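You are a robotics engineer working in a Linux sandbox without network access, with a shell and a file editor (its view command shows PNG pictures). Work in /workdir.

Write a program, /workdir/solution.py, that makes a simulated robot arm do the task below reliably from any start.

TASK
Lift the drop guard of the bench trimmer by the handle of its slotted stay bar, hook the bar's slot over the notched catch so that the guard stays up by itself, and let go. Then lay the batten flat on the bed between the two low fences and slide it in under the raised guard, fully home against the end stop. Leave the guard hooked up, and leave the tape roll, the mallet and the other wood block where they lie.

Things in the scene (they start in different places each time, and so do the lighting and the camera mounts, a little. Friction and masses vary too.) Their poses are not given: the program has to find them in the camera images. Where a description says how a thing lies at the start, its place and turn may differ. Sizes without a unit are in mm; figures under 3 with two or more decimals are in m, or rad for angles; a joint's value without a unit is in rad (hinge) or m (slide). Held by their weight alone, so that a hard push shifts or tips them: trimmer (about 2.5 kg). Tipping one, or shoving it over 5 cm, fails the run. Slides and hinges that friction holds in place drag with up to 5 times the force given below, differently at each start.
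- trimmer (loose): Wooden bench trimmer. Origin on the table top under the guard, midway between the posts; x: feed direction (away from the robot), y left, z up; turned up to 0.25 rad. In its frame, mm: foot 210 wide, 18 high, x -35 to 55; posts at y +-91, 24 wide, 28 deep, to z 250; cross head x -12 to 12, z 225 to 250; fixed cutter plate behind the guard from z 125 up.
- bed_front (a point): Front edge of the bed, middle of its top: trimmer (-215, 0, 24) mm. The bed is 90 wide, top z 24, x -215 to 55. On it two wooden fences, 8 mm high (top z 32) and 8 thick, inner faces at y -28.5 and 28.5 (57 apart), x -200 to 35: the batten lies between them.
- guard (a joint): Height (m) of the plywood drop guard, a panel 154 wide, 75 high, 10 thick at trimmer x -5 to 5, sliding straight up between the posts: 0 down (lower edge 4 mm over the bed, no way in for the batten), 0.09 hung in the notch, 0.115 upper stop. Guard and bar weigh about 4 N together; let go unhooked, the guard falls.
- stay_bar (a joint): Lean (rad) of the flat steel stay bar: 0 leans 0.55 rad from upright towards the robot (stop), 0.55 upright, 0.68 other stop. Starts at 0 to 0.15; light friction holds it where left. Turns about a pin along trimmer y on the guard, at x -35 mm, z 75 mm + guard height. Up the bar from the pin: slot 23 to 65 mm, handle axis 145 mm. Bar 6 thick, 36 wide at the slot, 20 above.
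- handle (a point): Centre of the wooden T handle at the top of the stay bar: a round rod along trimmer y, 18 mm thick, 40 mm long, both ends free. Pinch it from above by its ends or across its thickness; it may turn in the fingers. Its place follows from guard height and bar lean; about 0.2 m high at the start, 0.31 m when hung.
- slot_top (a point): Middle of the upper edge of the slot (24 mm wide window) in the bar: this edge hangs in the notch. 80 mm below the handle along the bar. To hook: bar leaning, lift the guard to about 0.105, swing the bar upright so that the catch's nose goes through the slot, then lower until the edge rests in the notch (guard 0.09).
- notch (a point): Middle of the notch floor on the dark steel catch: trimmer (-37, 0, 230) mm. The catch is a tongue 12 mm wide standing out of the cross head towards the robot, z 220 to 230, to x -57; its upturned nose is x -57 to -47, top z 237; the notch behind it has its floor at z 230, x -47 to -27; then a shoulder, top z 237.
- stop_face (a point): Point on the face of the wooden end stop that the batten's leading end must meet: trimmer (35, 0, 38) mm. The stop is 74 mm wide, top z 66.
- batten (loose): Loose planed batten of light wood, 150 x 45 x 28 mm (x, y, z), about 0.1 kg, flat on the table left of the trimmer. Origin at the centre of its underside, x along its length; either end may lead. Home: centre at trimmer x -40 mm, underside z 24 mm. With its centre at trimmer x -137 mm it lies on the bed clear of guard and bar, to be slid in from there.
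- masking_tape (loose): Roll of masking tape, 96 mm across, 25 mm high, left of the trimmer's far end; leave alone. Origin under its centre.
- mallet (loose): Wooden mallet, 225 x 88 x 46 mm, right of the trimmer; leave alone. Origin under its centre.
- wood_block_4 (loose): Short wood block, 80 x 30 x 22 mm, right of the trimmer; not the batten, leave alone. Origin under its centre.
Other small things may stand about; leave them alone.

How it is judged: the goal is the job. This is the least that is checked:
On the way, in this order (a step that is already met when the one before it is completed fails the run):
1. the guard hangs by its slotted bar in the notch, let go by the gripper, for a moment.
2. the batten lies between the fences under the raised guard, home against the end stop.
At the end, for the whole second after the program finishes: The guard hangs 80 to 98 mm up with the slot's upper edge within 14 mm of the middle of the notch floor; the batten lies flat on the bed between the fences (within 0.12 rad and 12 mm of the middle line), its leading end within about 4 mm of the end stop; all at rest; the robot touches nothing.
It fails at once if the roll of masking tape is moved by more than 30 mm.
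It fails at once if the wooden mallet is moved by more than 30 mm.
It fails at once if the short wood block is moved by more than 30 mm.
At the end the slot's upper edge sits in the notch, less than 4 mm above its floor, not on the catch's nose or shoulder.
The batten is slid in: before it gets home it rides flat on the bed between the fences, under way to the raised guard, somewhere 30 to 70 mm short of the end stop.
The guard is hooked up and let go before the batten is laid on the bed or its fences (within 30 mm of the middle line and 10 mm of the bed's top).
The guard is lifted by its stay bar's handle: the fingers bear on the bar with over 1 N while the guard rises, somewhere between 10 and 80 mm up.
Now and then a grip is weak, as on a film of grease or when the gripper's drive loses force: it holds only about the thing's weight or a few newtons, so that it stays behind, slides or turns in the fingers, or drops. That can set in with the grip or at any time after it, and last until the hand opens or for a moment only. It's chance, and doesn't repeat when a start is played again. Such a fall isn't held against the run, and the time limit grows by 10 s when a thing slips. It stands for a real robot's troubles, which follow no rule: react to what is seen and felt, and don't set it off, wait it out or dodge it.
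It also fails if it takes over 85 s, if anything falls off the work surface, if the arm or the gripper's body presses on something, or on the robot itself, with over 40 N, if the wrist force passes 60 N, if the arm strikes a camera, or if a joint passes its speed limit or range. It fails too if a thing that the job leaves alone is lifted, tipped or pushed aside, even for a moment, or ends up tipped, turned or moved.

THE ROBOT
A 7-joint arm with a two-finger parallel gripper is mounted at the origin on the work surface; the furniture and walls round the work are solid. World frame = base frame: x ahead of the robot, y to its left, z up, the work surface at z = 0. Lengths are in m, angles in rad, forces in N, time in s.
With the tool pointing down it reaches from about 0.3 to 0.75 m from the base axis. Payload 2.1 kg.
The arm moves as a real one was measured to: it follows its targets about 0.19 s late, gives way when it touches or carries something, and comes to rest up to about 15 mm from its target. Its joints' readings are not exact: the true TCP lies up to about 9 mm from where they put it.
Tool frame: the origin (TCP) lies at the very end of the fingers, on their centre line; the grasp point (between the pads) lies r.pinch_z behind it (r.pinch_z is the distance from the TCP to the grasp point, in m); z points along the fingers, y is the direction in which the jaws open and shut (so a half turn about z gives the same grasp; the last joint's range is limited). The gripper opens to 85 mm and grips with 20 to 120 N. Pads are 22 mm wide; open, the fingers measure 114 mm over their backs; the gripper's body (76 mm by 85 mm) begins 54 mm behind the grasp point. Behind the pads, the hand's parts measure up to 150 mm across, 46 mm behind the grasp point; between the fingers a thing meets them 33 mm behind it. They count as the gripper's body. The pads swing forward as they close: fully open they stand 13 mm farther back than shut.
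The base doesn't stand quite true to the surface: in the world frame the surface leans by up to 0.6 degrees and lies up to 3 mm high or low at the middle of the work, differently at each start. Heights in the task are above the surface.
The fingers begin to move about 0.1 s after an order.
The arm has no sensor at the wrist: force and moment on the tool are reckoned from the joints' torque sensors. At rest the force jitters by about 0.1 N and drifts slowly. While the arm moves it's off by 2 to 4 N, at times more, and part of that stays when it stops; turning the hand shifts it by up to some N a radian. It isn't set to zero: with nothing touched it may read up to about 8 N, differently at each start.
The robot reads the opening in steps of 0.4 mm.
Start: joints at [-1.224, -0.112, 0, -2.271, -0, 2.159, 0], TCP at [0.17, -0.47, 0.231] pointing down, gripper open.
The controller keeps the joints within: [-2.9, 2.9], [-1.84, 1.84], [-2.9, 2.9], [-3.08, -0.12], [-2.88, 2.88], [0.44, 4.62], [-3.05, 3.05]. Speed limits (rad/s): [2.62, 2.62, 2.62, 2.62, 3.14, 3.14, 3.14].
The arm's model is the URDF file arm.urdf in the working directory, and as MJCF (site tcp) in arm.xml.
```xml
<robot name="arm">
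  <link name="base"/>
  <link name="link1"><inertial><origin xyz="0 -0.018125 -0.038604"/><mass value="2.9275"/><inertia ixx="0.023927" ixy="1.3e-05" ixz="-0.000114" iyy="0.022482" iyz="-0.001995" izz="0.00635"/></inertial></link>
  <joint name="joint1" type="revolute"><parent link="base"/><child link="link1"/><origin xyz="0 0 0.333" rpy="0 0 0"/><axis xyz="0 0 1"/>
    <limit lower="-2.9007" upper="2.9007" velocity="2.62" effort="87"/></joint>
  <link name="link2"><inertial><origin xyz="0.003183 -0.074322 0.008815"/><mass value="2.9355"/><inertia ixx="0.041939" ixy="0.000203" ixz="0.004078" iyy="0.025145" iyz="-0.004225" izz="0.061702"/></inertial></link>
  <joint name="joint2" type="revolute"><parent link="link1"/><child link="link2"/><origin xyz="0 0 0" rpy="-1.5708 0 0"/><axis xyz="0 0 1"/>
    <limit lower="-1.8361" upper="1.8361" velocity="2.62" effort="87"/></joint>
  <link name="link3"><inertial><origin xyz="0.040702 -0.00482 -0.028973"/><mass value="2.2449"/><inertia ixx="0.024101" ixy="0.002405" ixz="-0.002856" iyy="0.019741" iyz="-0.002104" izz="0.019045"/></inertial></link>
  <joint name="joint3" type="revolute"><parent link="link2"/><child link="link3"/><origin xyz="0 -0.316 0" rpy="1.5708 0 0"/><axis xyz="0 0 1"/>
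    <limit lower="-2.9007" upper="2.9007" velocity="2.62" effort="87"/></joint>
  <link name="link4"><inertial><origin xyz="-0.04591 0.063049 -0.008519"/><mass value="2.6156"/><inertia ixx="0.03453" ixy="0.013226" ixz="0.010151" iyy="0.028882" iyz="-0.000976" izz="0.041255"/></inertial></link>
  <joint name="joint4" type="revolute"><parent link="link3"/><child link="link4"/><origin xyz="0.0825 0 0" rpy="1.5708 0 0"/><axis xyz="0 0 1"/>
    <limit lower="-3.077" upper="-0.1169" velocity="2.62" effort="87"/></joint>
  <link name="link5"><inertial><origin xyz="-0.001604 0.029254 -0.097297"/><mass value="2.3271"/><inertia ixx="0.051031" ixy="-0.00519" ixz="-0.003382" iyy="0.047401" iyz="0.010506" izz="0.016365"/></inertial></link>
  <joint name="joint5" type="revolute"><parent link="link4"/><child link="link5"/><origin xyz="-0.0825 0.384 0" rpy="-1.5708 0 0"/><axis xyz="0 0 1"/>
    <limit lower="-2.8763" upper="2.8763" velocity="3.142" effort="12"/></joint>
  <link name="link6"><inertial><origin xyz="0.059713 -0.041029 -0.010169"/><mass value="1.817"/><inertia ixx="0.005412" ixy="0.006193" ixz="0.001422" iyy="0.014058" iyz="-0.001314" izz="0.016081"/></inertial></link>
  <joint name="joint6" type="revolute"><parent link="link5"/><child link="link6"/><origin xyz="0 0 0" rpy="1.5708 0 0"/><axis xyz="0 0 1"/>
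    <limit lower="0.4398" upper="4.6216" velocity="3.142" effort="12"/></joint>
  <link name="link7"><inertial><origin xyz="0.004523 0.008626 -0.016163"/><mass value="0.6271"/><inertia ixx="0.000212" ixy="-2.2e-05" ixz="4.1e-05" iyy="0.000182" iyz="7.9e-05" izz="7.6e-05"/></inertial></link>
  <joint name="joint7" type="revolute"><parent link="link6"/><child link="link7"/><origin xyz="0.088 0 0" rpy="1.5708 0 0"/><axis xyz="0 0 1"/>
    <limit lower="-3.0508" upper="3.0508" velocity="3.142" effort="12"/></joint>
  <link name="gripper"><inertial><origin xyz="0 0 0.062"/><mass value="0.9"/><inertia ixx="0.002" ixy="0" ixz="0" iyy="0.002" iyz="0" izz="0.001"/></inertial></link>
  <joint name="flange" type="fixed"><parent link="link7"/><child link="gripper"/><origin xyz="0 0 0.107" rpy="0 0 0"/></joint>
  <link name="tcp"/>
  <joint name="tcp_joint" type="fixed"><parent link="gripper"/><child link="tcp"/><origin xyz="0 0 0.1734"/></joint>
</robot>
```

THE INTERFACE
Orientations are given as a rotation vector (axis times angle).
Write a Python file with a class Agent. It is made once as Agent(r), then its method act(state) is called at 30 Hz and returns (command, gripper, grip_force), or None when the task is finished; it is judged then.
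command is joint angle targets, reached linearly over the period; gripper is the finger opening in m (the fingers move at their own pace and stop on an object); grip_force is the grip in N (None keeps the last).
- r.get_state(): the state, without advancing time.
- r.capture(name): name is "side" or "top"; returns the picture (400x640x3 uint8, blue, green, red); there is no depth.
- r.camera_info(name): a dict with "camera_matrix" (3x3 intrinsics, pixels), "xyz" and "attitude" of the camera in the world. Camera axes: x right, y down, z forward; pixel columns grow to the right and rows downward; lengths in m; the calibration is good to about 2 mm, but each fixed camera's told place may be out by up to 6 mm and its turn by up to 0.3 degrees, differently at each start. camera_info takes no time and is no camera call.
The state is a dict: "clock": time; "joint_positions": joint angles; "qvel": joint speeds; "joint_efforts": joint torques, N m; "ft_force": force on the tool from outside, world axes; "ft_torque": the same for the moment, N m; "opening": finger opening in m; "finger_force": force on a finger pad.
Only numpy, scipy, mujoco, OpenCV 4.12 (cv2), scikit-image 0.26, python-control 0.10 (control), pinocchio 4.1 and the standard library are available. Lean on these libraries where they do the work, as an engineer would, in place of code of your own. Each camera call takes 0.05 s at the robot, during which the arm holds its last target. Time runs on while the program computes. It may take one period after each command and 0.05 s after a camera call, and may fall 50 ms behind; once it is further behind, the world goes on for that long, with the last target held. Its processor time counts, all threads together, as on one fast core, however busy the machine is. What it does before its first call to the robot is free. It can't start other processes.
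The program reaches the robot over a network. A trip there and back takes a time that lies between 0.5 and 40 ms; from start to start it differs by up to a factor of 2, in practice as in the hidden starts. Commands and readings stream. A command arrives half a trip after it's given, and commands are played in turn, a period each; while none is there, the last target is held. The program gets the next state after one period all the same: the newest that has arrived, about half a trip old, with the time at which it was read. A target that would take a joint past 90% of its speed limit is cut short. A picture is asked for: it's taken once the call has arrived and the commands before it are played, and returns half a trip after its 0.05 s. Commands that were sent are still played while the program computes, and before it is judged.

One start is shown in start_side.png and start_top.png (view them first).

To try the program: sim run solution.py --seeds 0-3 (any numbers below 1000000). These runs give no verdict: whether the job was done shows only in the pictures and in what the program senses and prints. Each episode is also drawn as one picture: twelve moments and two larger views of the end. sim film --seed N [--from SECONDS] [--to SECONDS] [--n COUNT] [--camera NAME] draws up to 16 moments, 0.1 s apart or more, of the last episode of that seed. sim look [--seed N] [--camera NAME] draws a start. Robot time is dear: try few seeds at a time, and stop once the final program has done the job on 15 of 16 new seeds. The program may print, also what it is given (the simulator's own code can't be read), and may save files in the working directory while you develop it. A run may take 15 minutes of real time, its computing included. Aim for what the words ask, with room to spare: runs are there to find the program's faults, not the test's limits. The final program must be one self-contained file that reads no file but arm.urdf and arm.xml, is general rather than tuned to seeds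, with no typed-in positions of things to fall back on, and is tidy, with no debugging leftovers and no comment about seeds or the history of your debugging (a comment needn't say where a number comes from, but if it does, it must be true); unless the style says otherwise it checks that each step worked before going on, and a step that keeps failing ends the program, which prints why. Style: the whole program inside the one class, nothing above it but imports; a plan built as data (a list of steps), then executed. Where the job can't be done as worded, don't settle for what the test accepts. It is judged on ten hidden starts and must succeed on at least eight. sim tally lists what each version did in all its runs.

View /workdir/start_side.png

View /workdir/start_top.png

```bash
cd /workdir; ls -la; cat arm.xml; sim --help; nproc; which python python3
```

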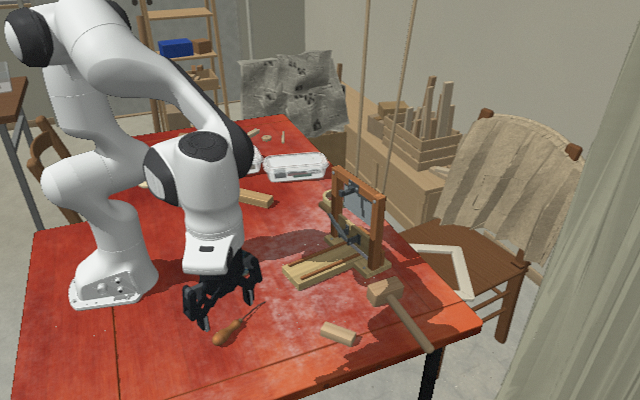

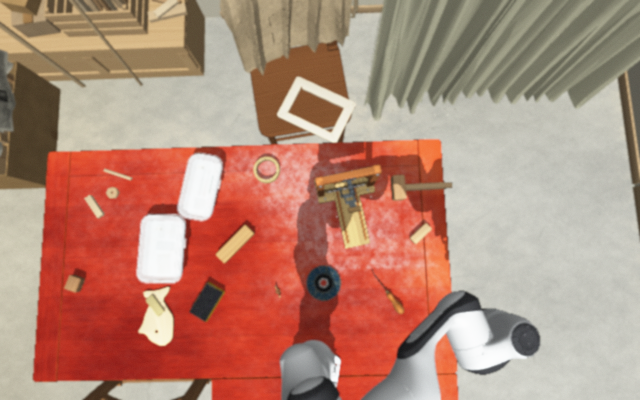

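```text
total 776
drwxr-xr-x  3 agent agent   4096 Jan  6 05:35 .
drwxr-xr-x 23 root  root    4096 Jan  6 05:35 ..
-rw-r--r--  1 agent agent   3548 Jan  1  1970 arm.urdf
-rw-r--r--  1 agent agent   2519 Jan  1  1970 arm.xml
drwxr-xr-x  2 agent agent   4096 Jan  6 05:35 pics
-rw-r--r--  1 agent agent 406291 Jan  1  1970 start_side.png
-rw-r--r--  1 agent agent 362219 Jan  1  1970 start_top.png
<mujoco model="arm">
  <compiler angle="radian" eulerseq="XYZ"/>
  <worldbody>
    <body name="link1" pos="0 0 0.333" euler="0 0 0">
      <joint name="joint1" axis="0 0 1" range="-2.9007 2.9007" armature="0.254"/>
      <inertial pos="0 -0.018125 -0.038604" mass="2.9275" fullinertia="0.023927 0.022482 0.00635 1.3e-05 -0.000114 -0.001995"/>
      <body name="link2" pos="0 0 0" euler="-1.5708 0 0">
        <joint name="joint2" axis="0 0 1" range="-1.8361 1.8361" armature="0.169"/>
        <inertial pos="0.003183 -0.074322 0.008815" mass="2.9355" fullinertia="0.041939 0.025145 0.061702 0.000203 0.004078 -0.004225"/>
        <body name="link3" pos="0 -0.316 0" euler="1.5708 0 0">
          <joint name="joint3" axis="0 0 1" range="-2.9007 2.9007" armature="0.118"/>
          <inertial pos="0.040702 -0.00482 -0.028973" mass="2.2449" fullinertia="0.024101 0.019741 0.019045 0.002405 -0.002856 -0.002104"/>
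          <body name="link4" pos="0.0825 0 0" euler="1.5708 0 0">
            <joint name="joint4" axis="0 0 1" range="-3.077 -0.1169" armature="0.106"/>
            <inertial pos="-0.04591 0.063049 -0.008519" mass="2.6156" fullinertia="0.03453 0.028882 0.041255 0.013226 0.010151 -0.000976"/>
            <body name="link5" pos="-0.0825 0.384 0" euler="-1.5708 0 0">
              <joint name="joint5" axis="0 0 1" range="-2.8763 2.8763" armature="0.0643"/>
              <inertial pos="-0.001604 0.029254 -0.097297" mass="2.3271" fullinertia="0.051031 0.047401 0.016365 -0.00519 -0.003382 0.010506"/>
              <body name="link6" pos="0 0 0" euler="1.5708 0 0">
                <joint name="joint6" axis="0 0 1" range="0.4398 4.6216" armature="0.0464"/>
                <inertial pos="0.059713 -0.041029 -0.010169" mass="1.817" fullinertia="0.005412 0.014058 0.016081 0.006193 0.001422 -0.001314"/>
                <body name="link7" pos="0.088 0 0" euler="1.5708 0 0">
                  <joint name="joint7" axis="0 0 1" range="-3.0508 3.0508" armature="0.0324"/>
                  <inertial pos="0.004523 0.008626 -0.016163" mass="0.6271" fullinertia="0.000212 0.000182 7.6e-05 -2.2e-05 4.1e-05 7.9e-05"/>
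                  <body name="gripper" pos="0 0 0.107" euler="0 0 0">
                    <inertial pos="0 0 0.062" mass="0.9" diaginertia="0.002 0.002 0.001"/>
                    <site name="tcp" pos="0 0 0.1734"/>
                  </body>
                </body>
              </body>
            </body>
          </body>
        </body>
      </body>
    </body>
  </worldbody>
</mujoco>usage: sim [-h] {run,look,film,tally} ...

positional arguments:
  {run,look,film,tally}

options:
  -h, --help            show this help message and exit
4
/bin/python
/bin/python3
```

```bash
cd /workdir; for c in run look film tally; do sim $c --help; done; ls pics; python -c "
import cv2
for n,b in (('side',(260,140,440,330)),('top',(200,140,440,300))):
    im=cv2.imread(f'start_{n}.png'); c=im[b[1]:b[3],b[0]:b[2]]
    cv2.imwrite(f'/tmp/z_{n}.png',cv2.resize(c,None,fx=5,fy=5,interpolation=cv2.INTER_CUBIC))
"; python -c "import matplotlib; print(matplotlib.__version__)"; pip list 2>/dev/null
```

View /tmp/z_side.png

View /tmp/z_top.png

```text
usage: sim run [-h] [--seeds SEEDS] [--film] program

positional arguments:
  program

options:
  -h, --help     show this help message and exit
  --seeds SEEDS
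  --film
usage: sim look [-h] [--seed SEED] [--camera CAMERA]

options:
  -h, --help       show this help message and exit
  --seed SEED
  --camera CAMERA
usage: sim film [-h] [--seed SEED] [--from START] [--to STOP] [--n N]
                [--camera CAMERA]

options:
  -h, --help       show this help message and exit
  --seed SEED
  --from START
  --to STOP
  --n N
  --camera CAMERA
usage: sim tally [-h] [program]

positional arguments:
  program

options:
  -h, --help  show this help message and exit
3.11.2
```

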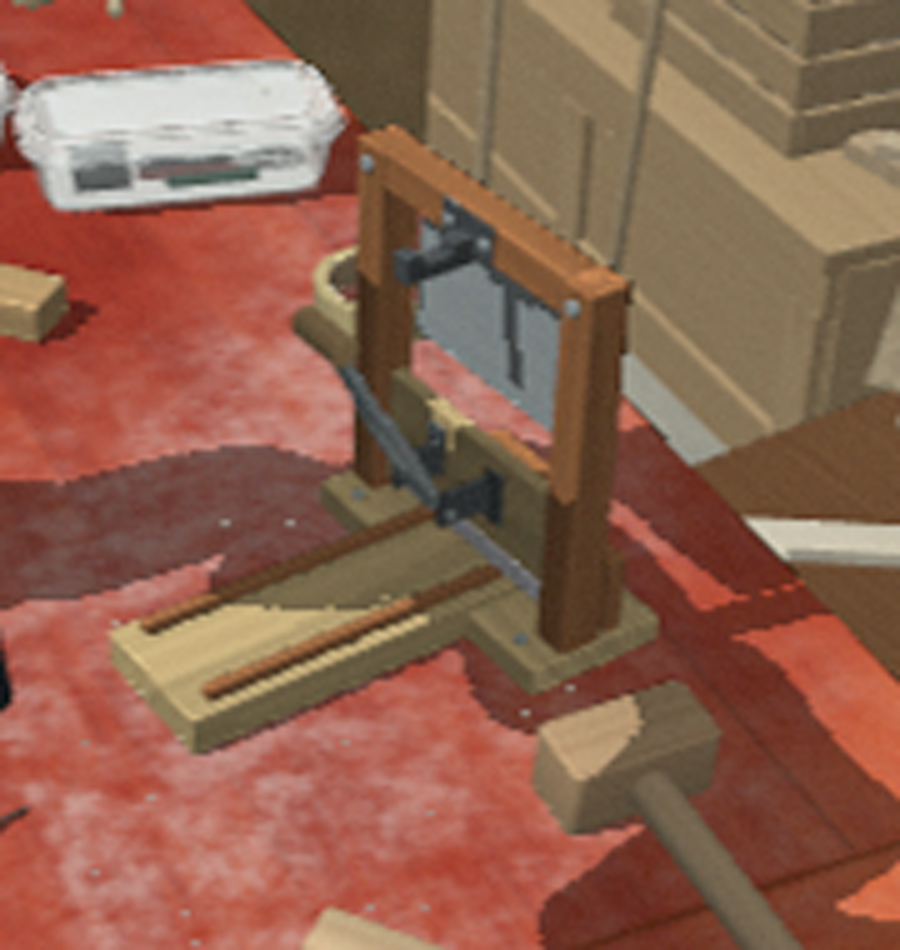

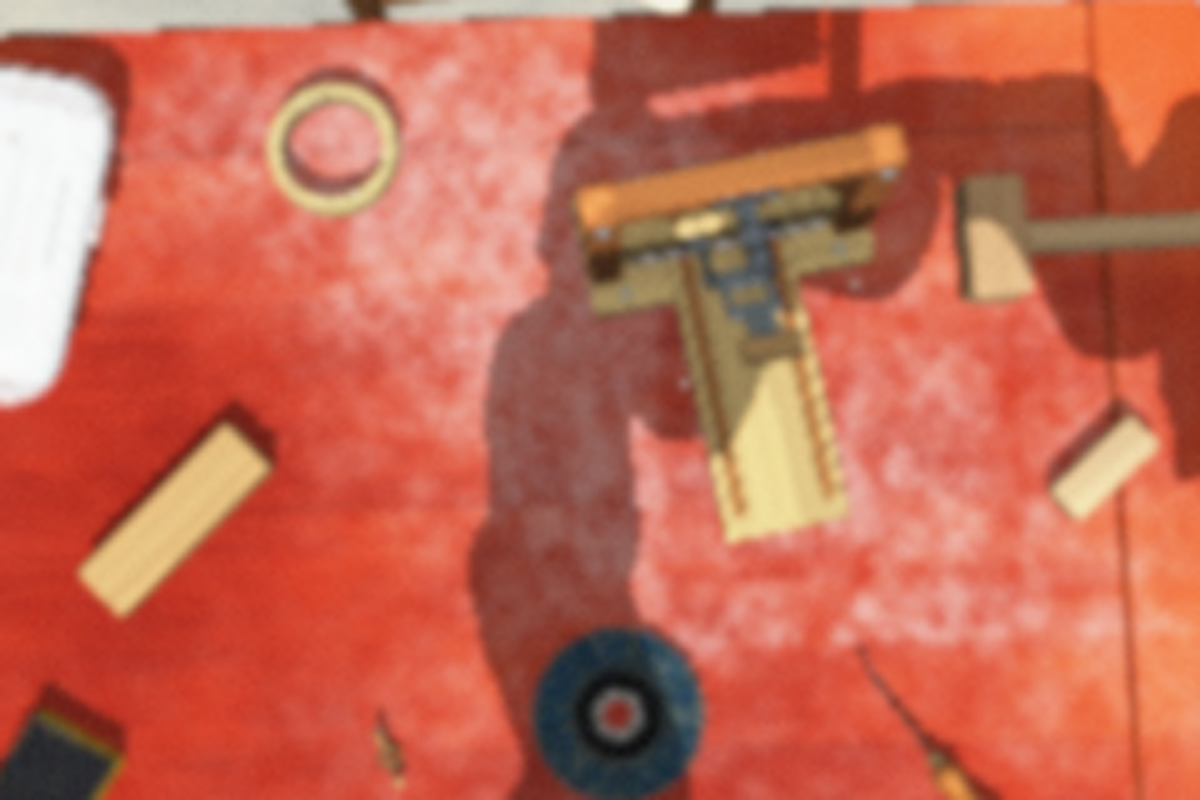

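```bash
cd /workdir; for s in 1 2 3; do sim look --seed $s; done; ls pics; sim tally
```

```text
picture: /workdir/pics/look_1.png
picture: /workdir/pics/look_2.png
picture: /workdir/pics/look_3.png
look_1.png
look_2.png
look_3.png
no runs yet
```

View /workdir/pics/look_1.png

View /workdir/pics/look_2.png

```bash
cd /workdir; sim look --seed 3 --camera top; sim look --seed 3 --camera foo; python -c "
import cv2,glob
for f in glob.glob('pics/*'): print(f,cv2.imread(f).shape)"
```

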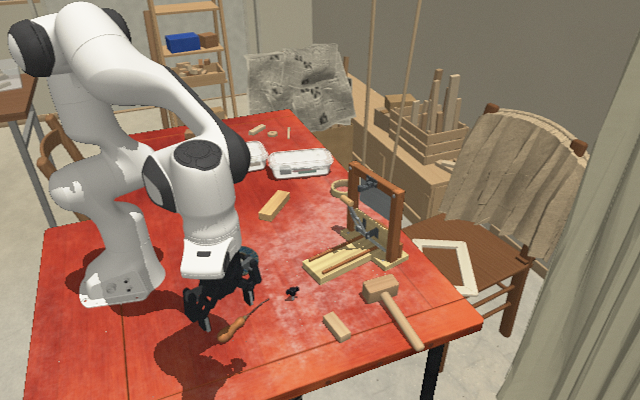

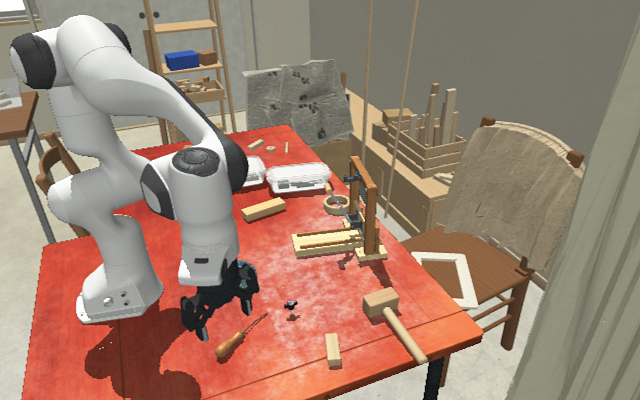

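```text
picture: /workdir/pics/look_4.png
pics/look_4.png (400, 640, 3)
pics/look_3.png (400, 640, 3)
pics/look_1.png (400, 640, 3)
pics/look_2.png (400, 640, 3)
refused: cameras: side, top
```

```bash
cd /workdir; mkdir -p dev/data; cat > dev/grab.py <<'E'
import numpy as np, time, pickle, os
class Agent:
    def __init__(s,r):
        s.r=r
    def act(s,st):
        r=s.r
        d={'state':st,'pinch':r.pinch_z}
        for n in('side','top'):
            d[n]=[r.capture(n) for i in range(3)]
            d[n+'_info']=r.camera_info(n)
        print(st, r.pinch_z, d['side_info'], d['top_info'], os.getcwd(), r.get_state()['clock'])
        pickle.dump(d,open('dev/data/g_%d.pkl'%time.time_ns(),'wb'))
        return None
E
time sim run dev/grab.py --seeds 0-1; ls dev/data pics
```

```text
seed 0: ran (1.63 s)
  peaks (forces smoothed over 0.04 s; joint_speed as a share of its limit): {'wrist_N': 0.04, 'joint_speed': 0.0}
  printed:
    {'clock': 0.0, 'joint_positions': array([-1.22400374e+00, -1.12033979e-01,  7.19297948e-06, -2.27203611e+00,
           -2.04492824e-08,  2.15917481e+00,  6.93081053e-06]), 'qvel': array([-2.48642745e-03, -1.14082149e-03, -2.12735438e-03,  8.10406527e-05,
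            1.24972952e-03,  3.78546631e-03, -4.12303360e-04]), 'joint_efforts': array([ -1.10861064, -27.91464371,  -1.20102283,  24.4477236 ,
             0.43048274,   2.90625607,   0.12880426]), 'ft_force': array([ 1.58517164,  1.43146902, -2.2946737 ]), 'ft_torque': array([ 0.22999551, -0.15827032,  0.05908125]), 'finger_force': 0.0, 'opening': 0.085281} 0.0187 {'camera_matrix': array([[473.26433873,   0.        , 319.06266486],
           [  0.        , 473.26433873, 206.67250628],
           [  0.        ,   0.        ,   1.        ]]), 'xyz': array([ 0.08623736, -1.1161768 ,  0.86781459]), 'attitude': array([-2.08740877,  0.44101448, -0.21401067])} {'camera_matrix': array([[401.01626741,   0.        , 316.93418529],
           [  0.        , 401.01626741, 201.77517   ],
           [  0.        ,   0.        ,   1.        ]]), 'xyz': array([ 0.36807523, -0.03173788,  1.46959805]), 'attitude': array([-2.15470682,  2.14952221, -0.13672285])} /workdir 0.3333
seed 1: ran (1.65 s)
  peaks (forces smoothed over 0.04 s; joint_speed as a share of its limit): {'wrist_N': 0.04, 'joint_speed': 0.0}
  printed:
    {'clock': 0.0, 'joint_positions': array([-1.22399915e+00, -1.12032833e-01,  9.33210831e-07, -2.27204227e+00,
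            1.09294348e-06,  2.15918595e+00, -1.80913303e-06]), 'qvel': array([-2.11405758e-03,  4.77172776e-05,  2.55519489e-03,  2.50407130e-03,
            1.44199377e-03,  1.51484780e-03,  2.21732764e-04]), 'joint_efforts': array([  0.77636039, -27.18562167,   0.70265016,  22.72744965,
             0.71499089,   2.2518053 ,   0.03241155]), 'ft_force': array([-0.23307843, -2.51629872, -0.62278498]), 'ft_torque': array([-0.01034408,  0.00059119, -0.03021313]), 'finger_force': 0.0, 'opening': 0.085281} 0.0187 {'camera_matrix': array([[473.26433873,   0.        , 319.06266486],
           [  0.        , 473.26433873, 206.67250628],
           [  0.        ,   0.        ,   1.        ]]), 'xyz': array([ 0.11109511, -1.10584718,  0.89818492]), 'attitude': array([-2.13172717,  0.42949827, -0.20470339])} {'camera_matrix': array([[401.01626741,   0.        , 316.93418529],
           [  0.        , 401.01626741, 201.77517   ],
           [  0.        ,   0.        ,   1.        ]]), 'xyz': array([ 0.37971018, -0.03344784,  1.46349716]), 'attitude': array([-2.153301  ,  2.19442673, -0.11349131])} /workdir 0.35
2 run
dev/data:
g_1799213795227189136.pkl
g_1799213797233743888.pkl

pics:
look_1.png
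look_2.png
look_3.png
look_4.png

real	0m11.477s
user	0m0.037s
sys	0m0.008s
```

```bash
cd /workdir; sed -i '/print(st/d' dev/grab.py; sim run dev/grab.py --seeds 2-19 | tail -3; cat > dev/load.py <<'E'
import pickle,glob,numpy as np
def load():
    return [pickle.load(open(f,'rb')) for f in sorted(glob.glob('/workdir/dev/data/g_*.pkl'))]
E
cd dev; python -c "
from load import *
import cv2
D=load();print(len(D))
t=[cv2.resize(d['top'][0][130:340,150:470],None,fx=1.5,fy=1.5,interpolation=cv2.INTER_CUBIC) for d in D]
cv2.imwrite('/tmp/tops.png',np.vstack([np.hstack(t[i:i+4]) for i in range(0,20,4)]))
t=[cv2.resize(d['side'][0][140:330,210:450],None,fx=2,fy=2,interpolation=cv2.INTER_CUBIC) for d in D]
cv2.imwrite('/tmp/sides.png',np.vstack([np.hstack(t[i:i+4]) for i in range(0,20,4)]))
for n in ('side','top'):
  print([round(float(np.std(d[n][0].astype(float)-d[n][1])),2) for d in D])
"
```

View /tmp/tops.png

View /tmp/sides.png

```text
seed 19: ran (1.63 s)
  peaks (forces smoothed over 0.04 s; joint_speed as a share of its limit): {'wrist_N': 0.05, 'joint_speed': 0.0}
18 run
20
[2.08, 2.1, 2.16, 2.03, 2.12, 2.11, 2.14, 1.99, 1.97, 1.99, 2.01, 2.03, 2.07, 2.15, 2.03, 2.16, 2.19, 2.09, 2.19, 2.21]
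[1.7, 1.69, 1.67, 1.67, 1.67, 1.69, 1.77, 1.78, 1.68, 1.66, 1.65, 1.7, 1.67, 1.64, 1.66, 1.77, 1.67, 1.7, 1.65, 1.7]
```

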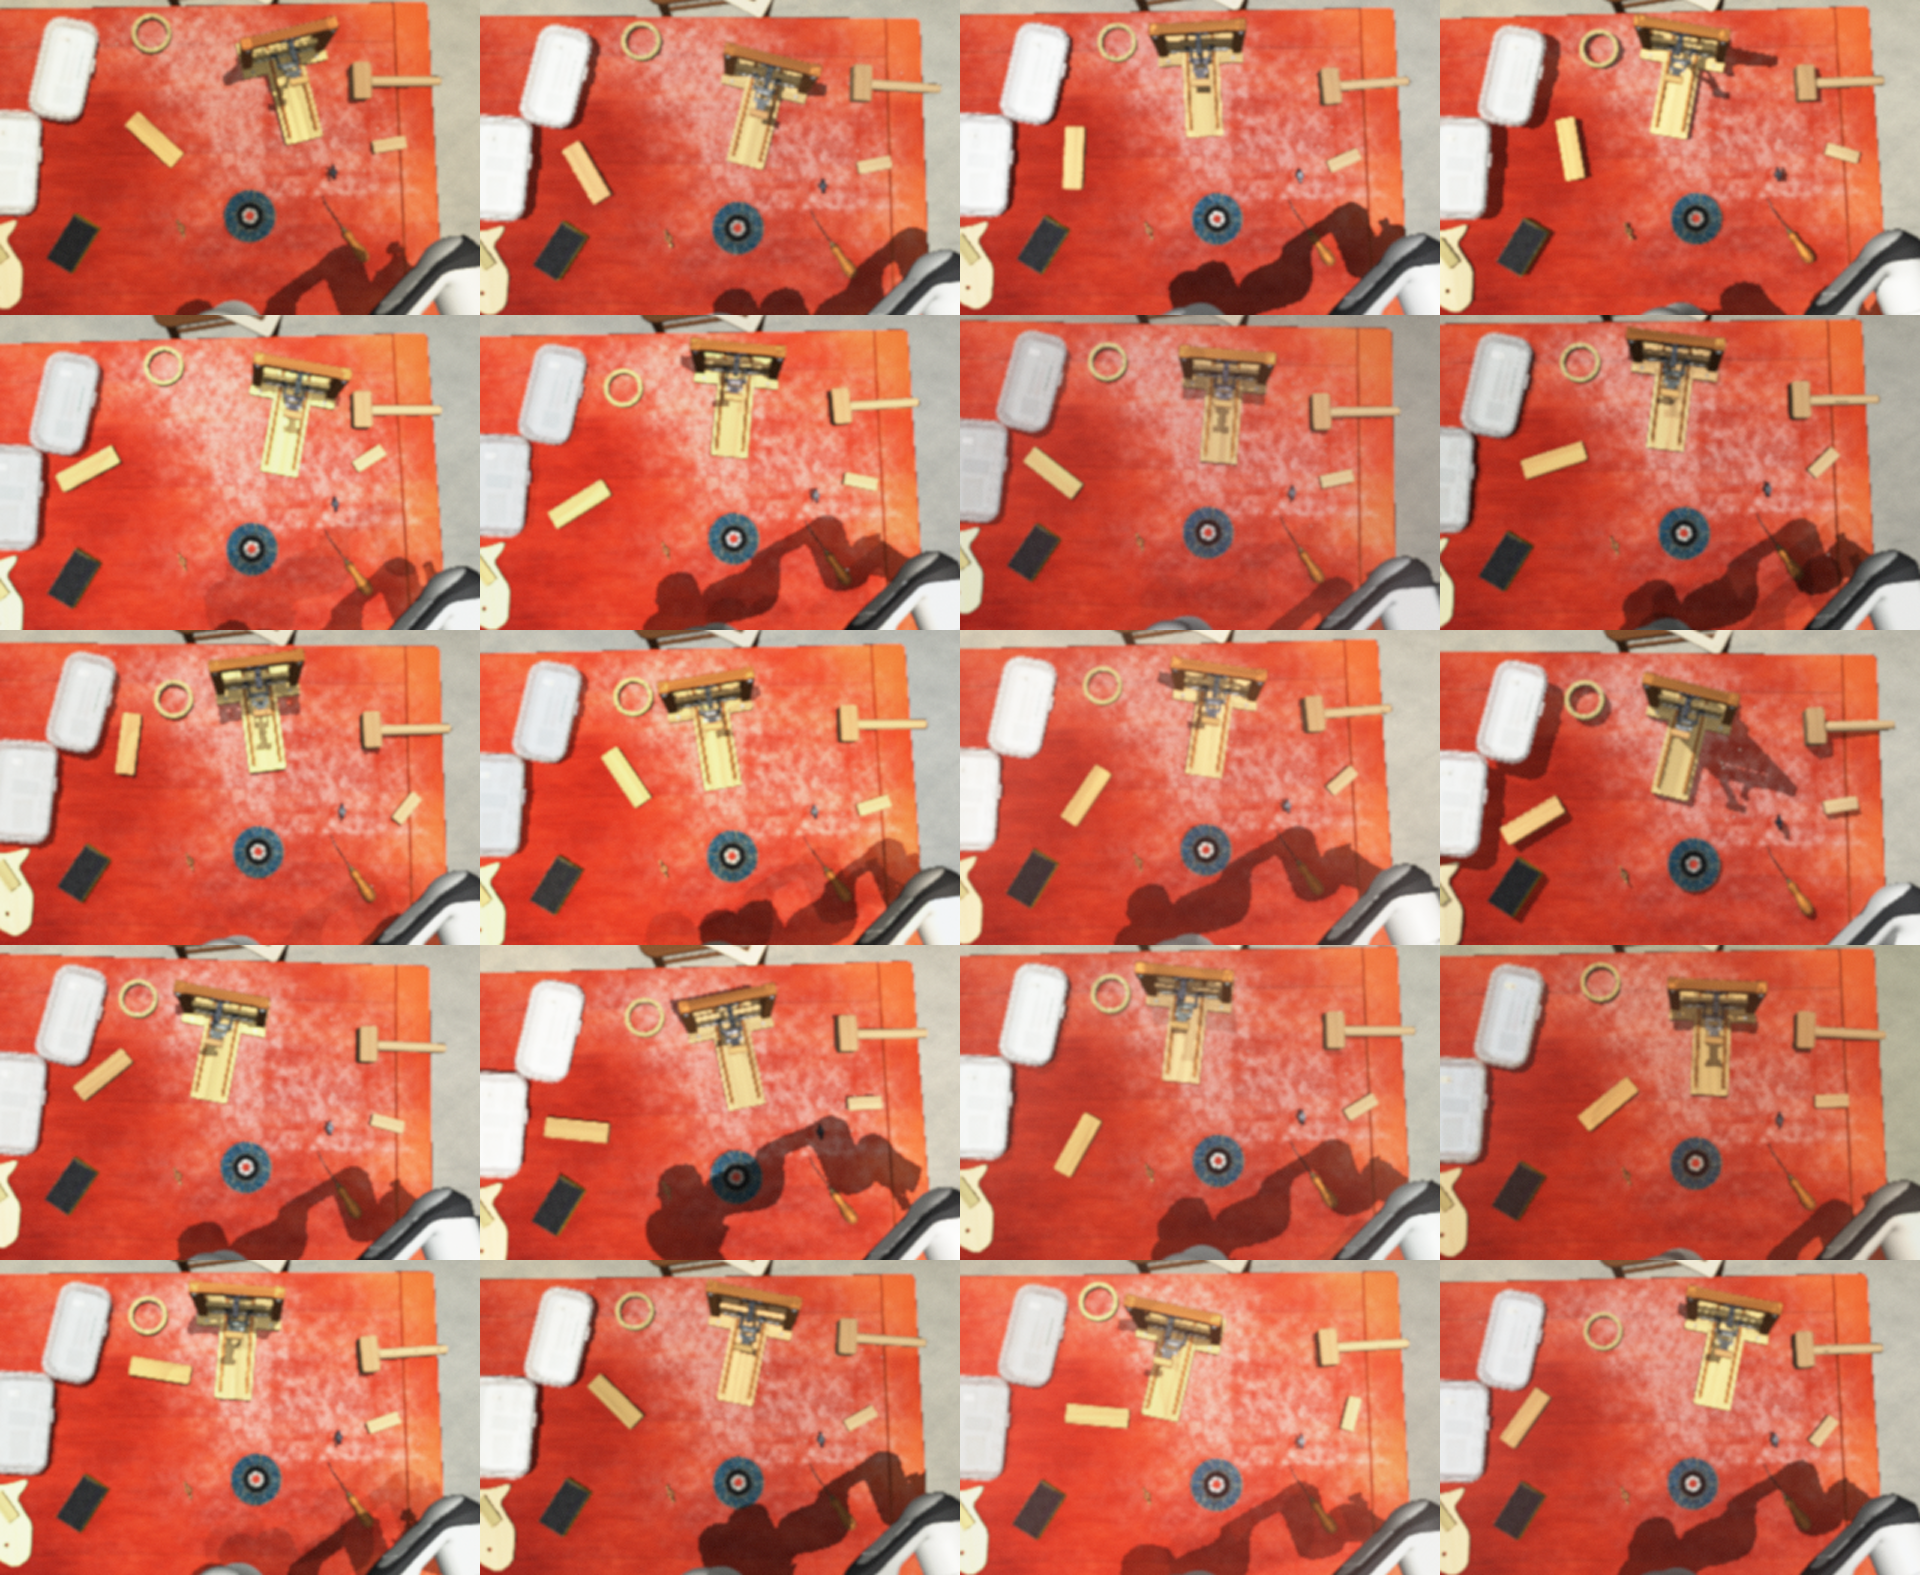

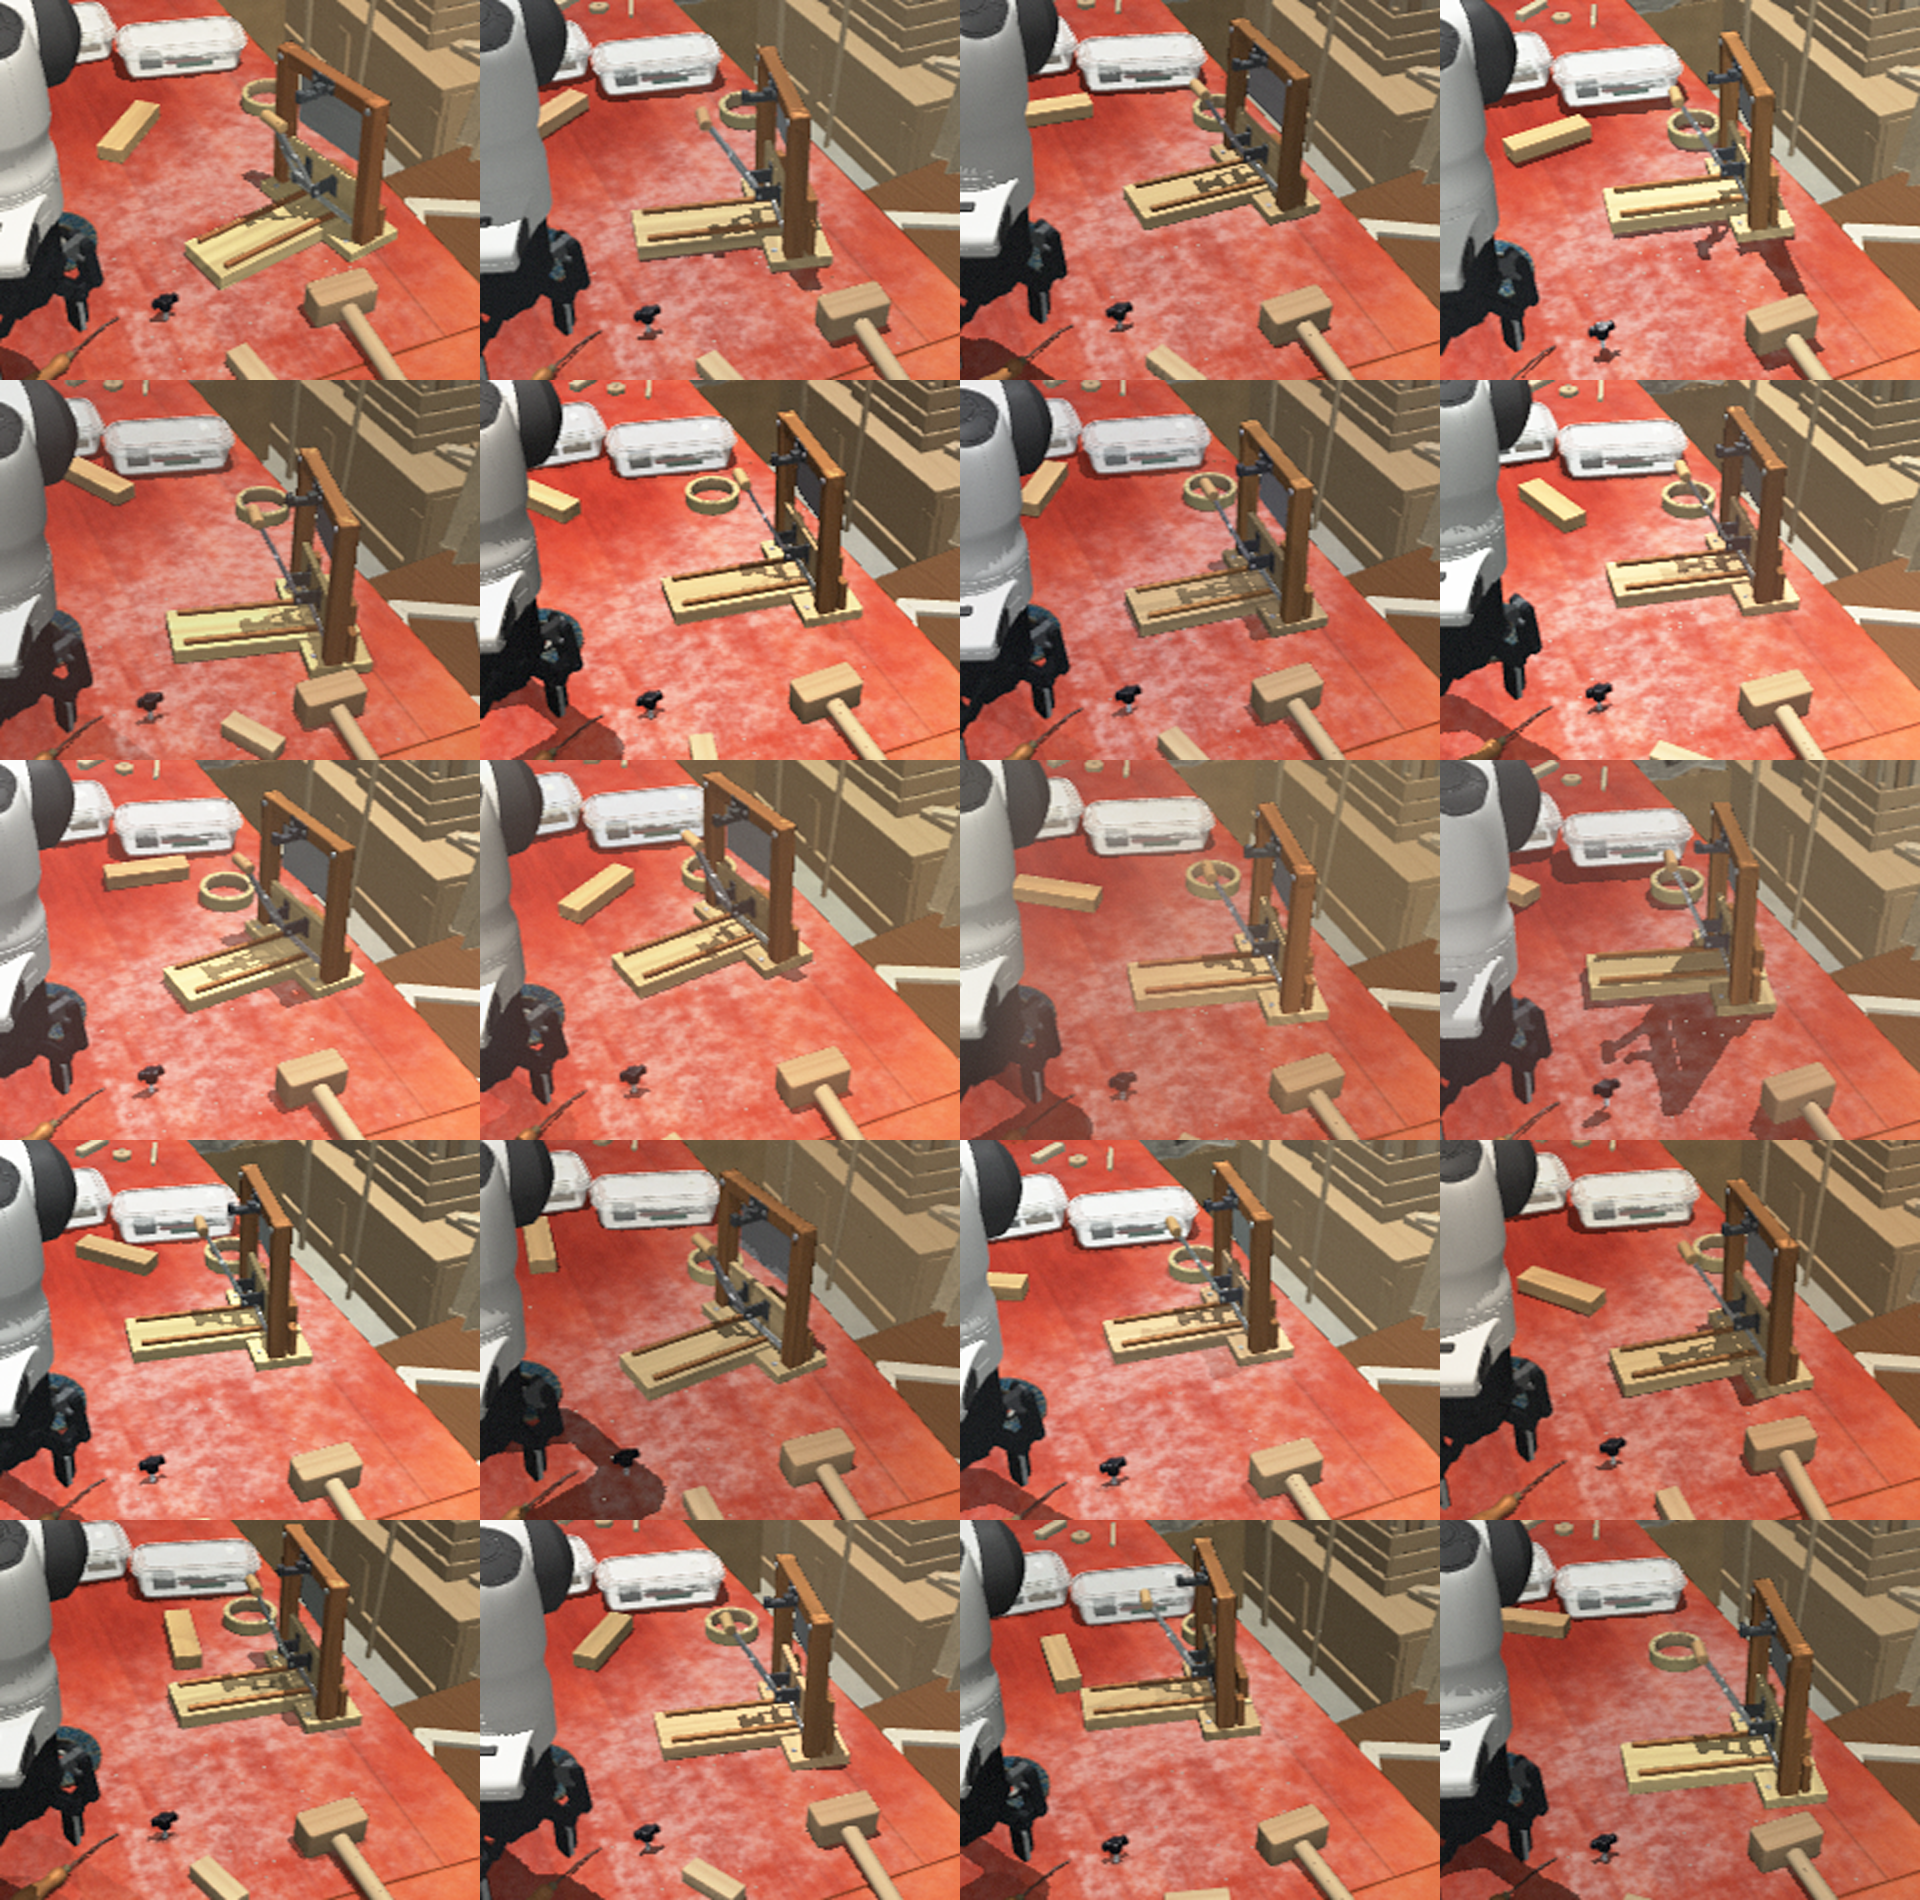

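```bash
cd /workdir/dev; cat > p1.py <<'E'
from load import *
import cv2, itertools, time
from scipy.spatial.transform import Rotation as Ro
from scipy import ndimage as ni, optimize as op
D=load()
def proj(info,P):
    R=Ro.from_rotvec(info['attitude']).as_matrix(); c=(P-info['xyz'])@R
    h=c@info['camera_matrix'].T; return h[...,:2]/h[...,2:]
def rect(im,info,z,step=.003):
    X,Y=np.meshgrid(np.arange(.2,.9,step),np.arange(-.5,.6,step))
    uv=proj(info,np.dstack([X,Y,X*0+z])).astype(np.float32)
    return cv2.remap(im,uv,None,cv2.INTER_LINEAR)
out=[]
for d in D[:20:2]+[None]:
    if d is None: im=cv2.imread('../start_top.png').astype(np.float32); info=D[0]['top_info']
    else: im=np.mean(d['top'],0).astype(np.float32); info=d['top_info']
    r=rect(im,info,.024); B,G,R=r.transpose(2,0,1)
    hue=(G-B)/(np.abs(R-B)+10)
    out.append(np.vstack([r,np.dstack([np.clip(hue*300,0,255)]*3),np.dstack([np.clip((G-B)*2.5,0,255)]*3)]))
cv2.imwrite('/tmp/a.png',np.hstack(out[3:]))
E
python p1.py
```

View /tmp/a.png

```text
[ WARN:0@1.051] global loadsave.cpp:1063 imwrite_ Unsupported depth image for selected encoder is fallbacked to CV_8U.
```

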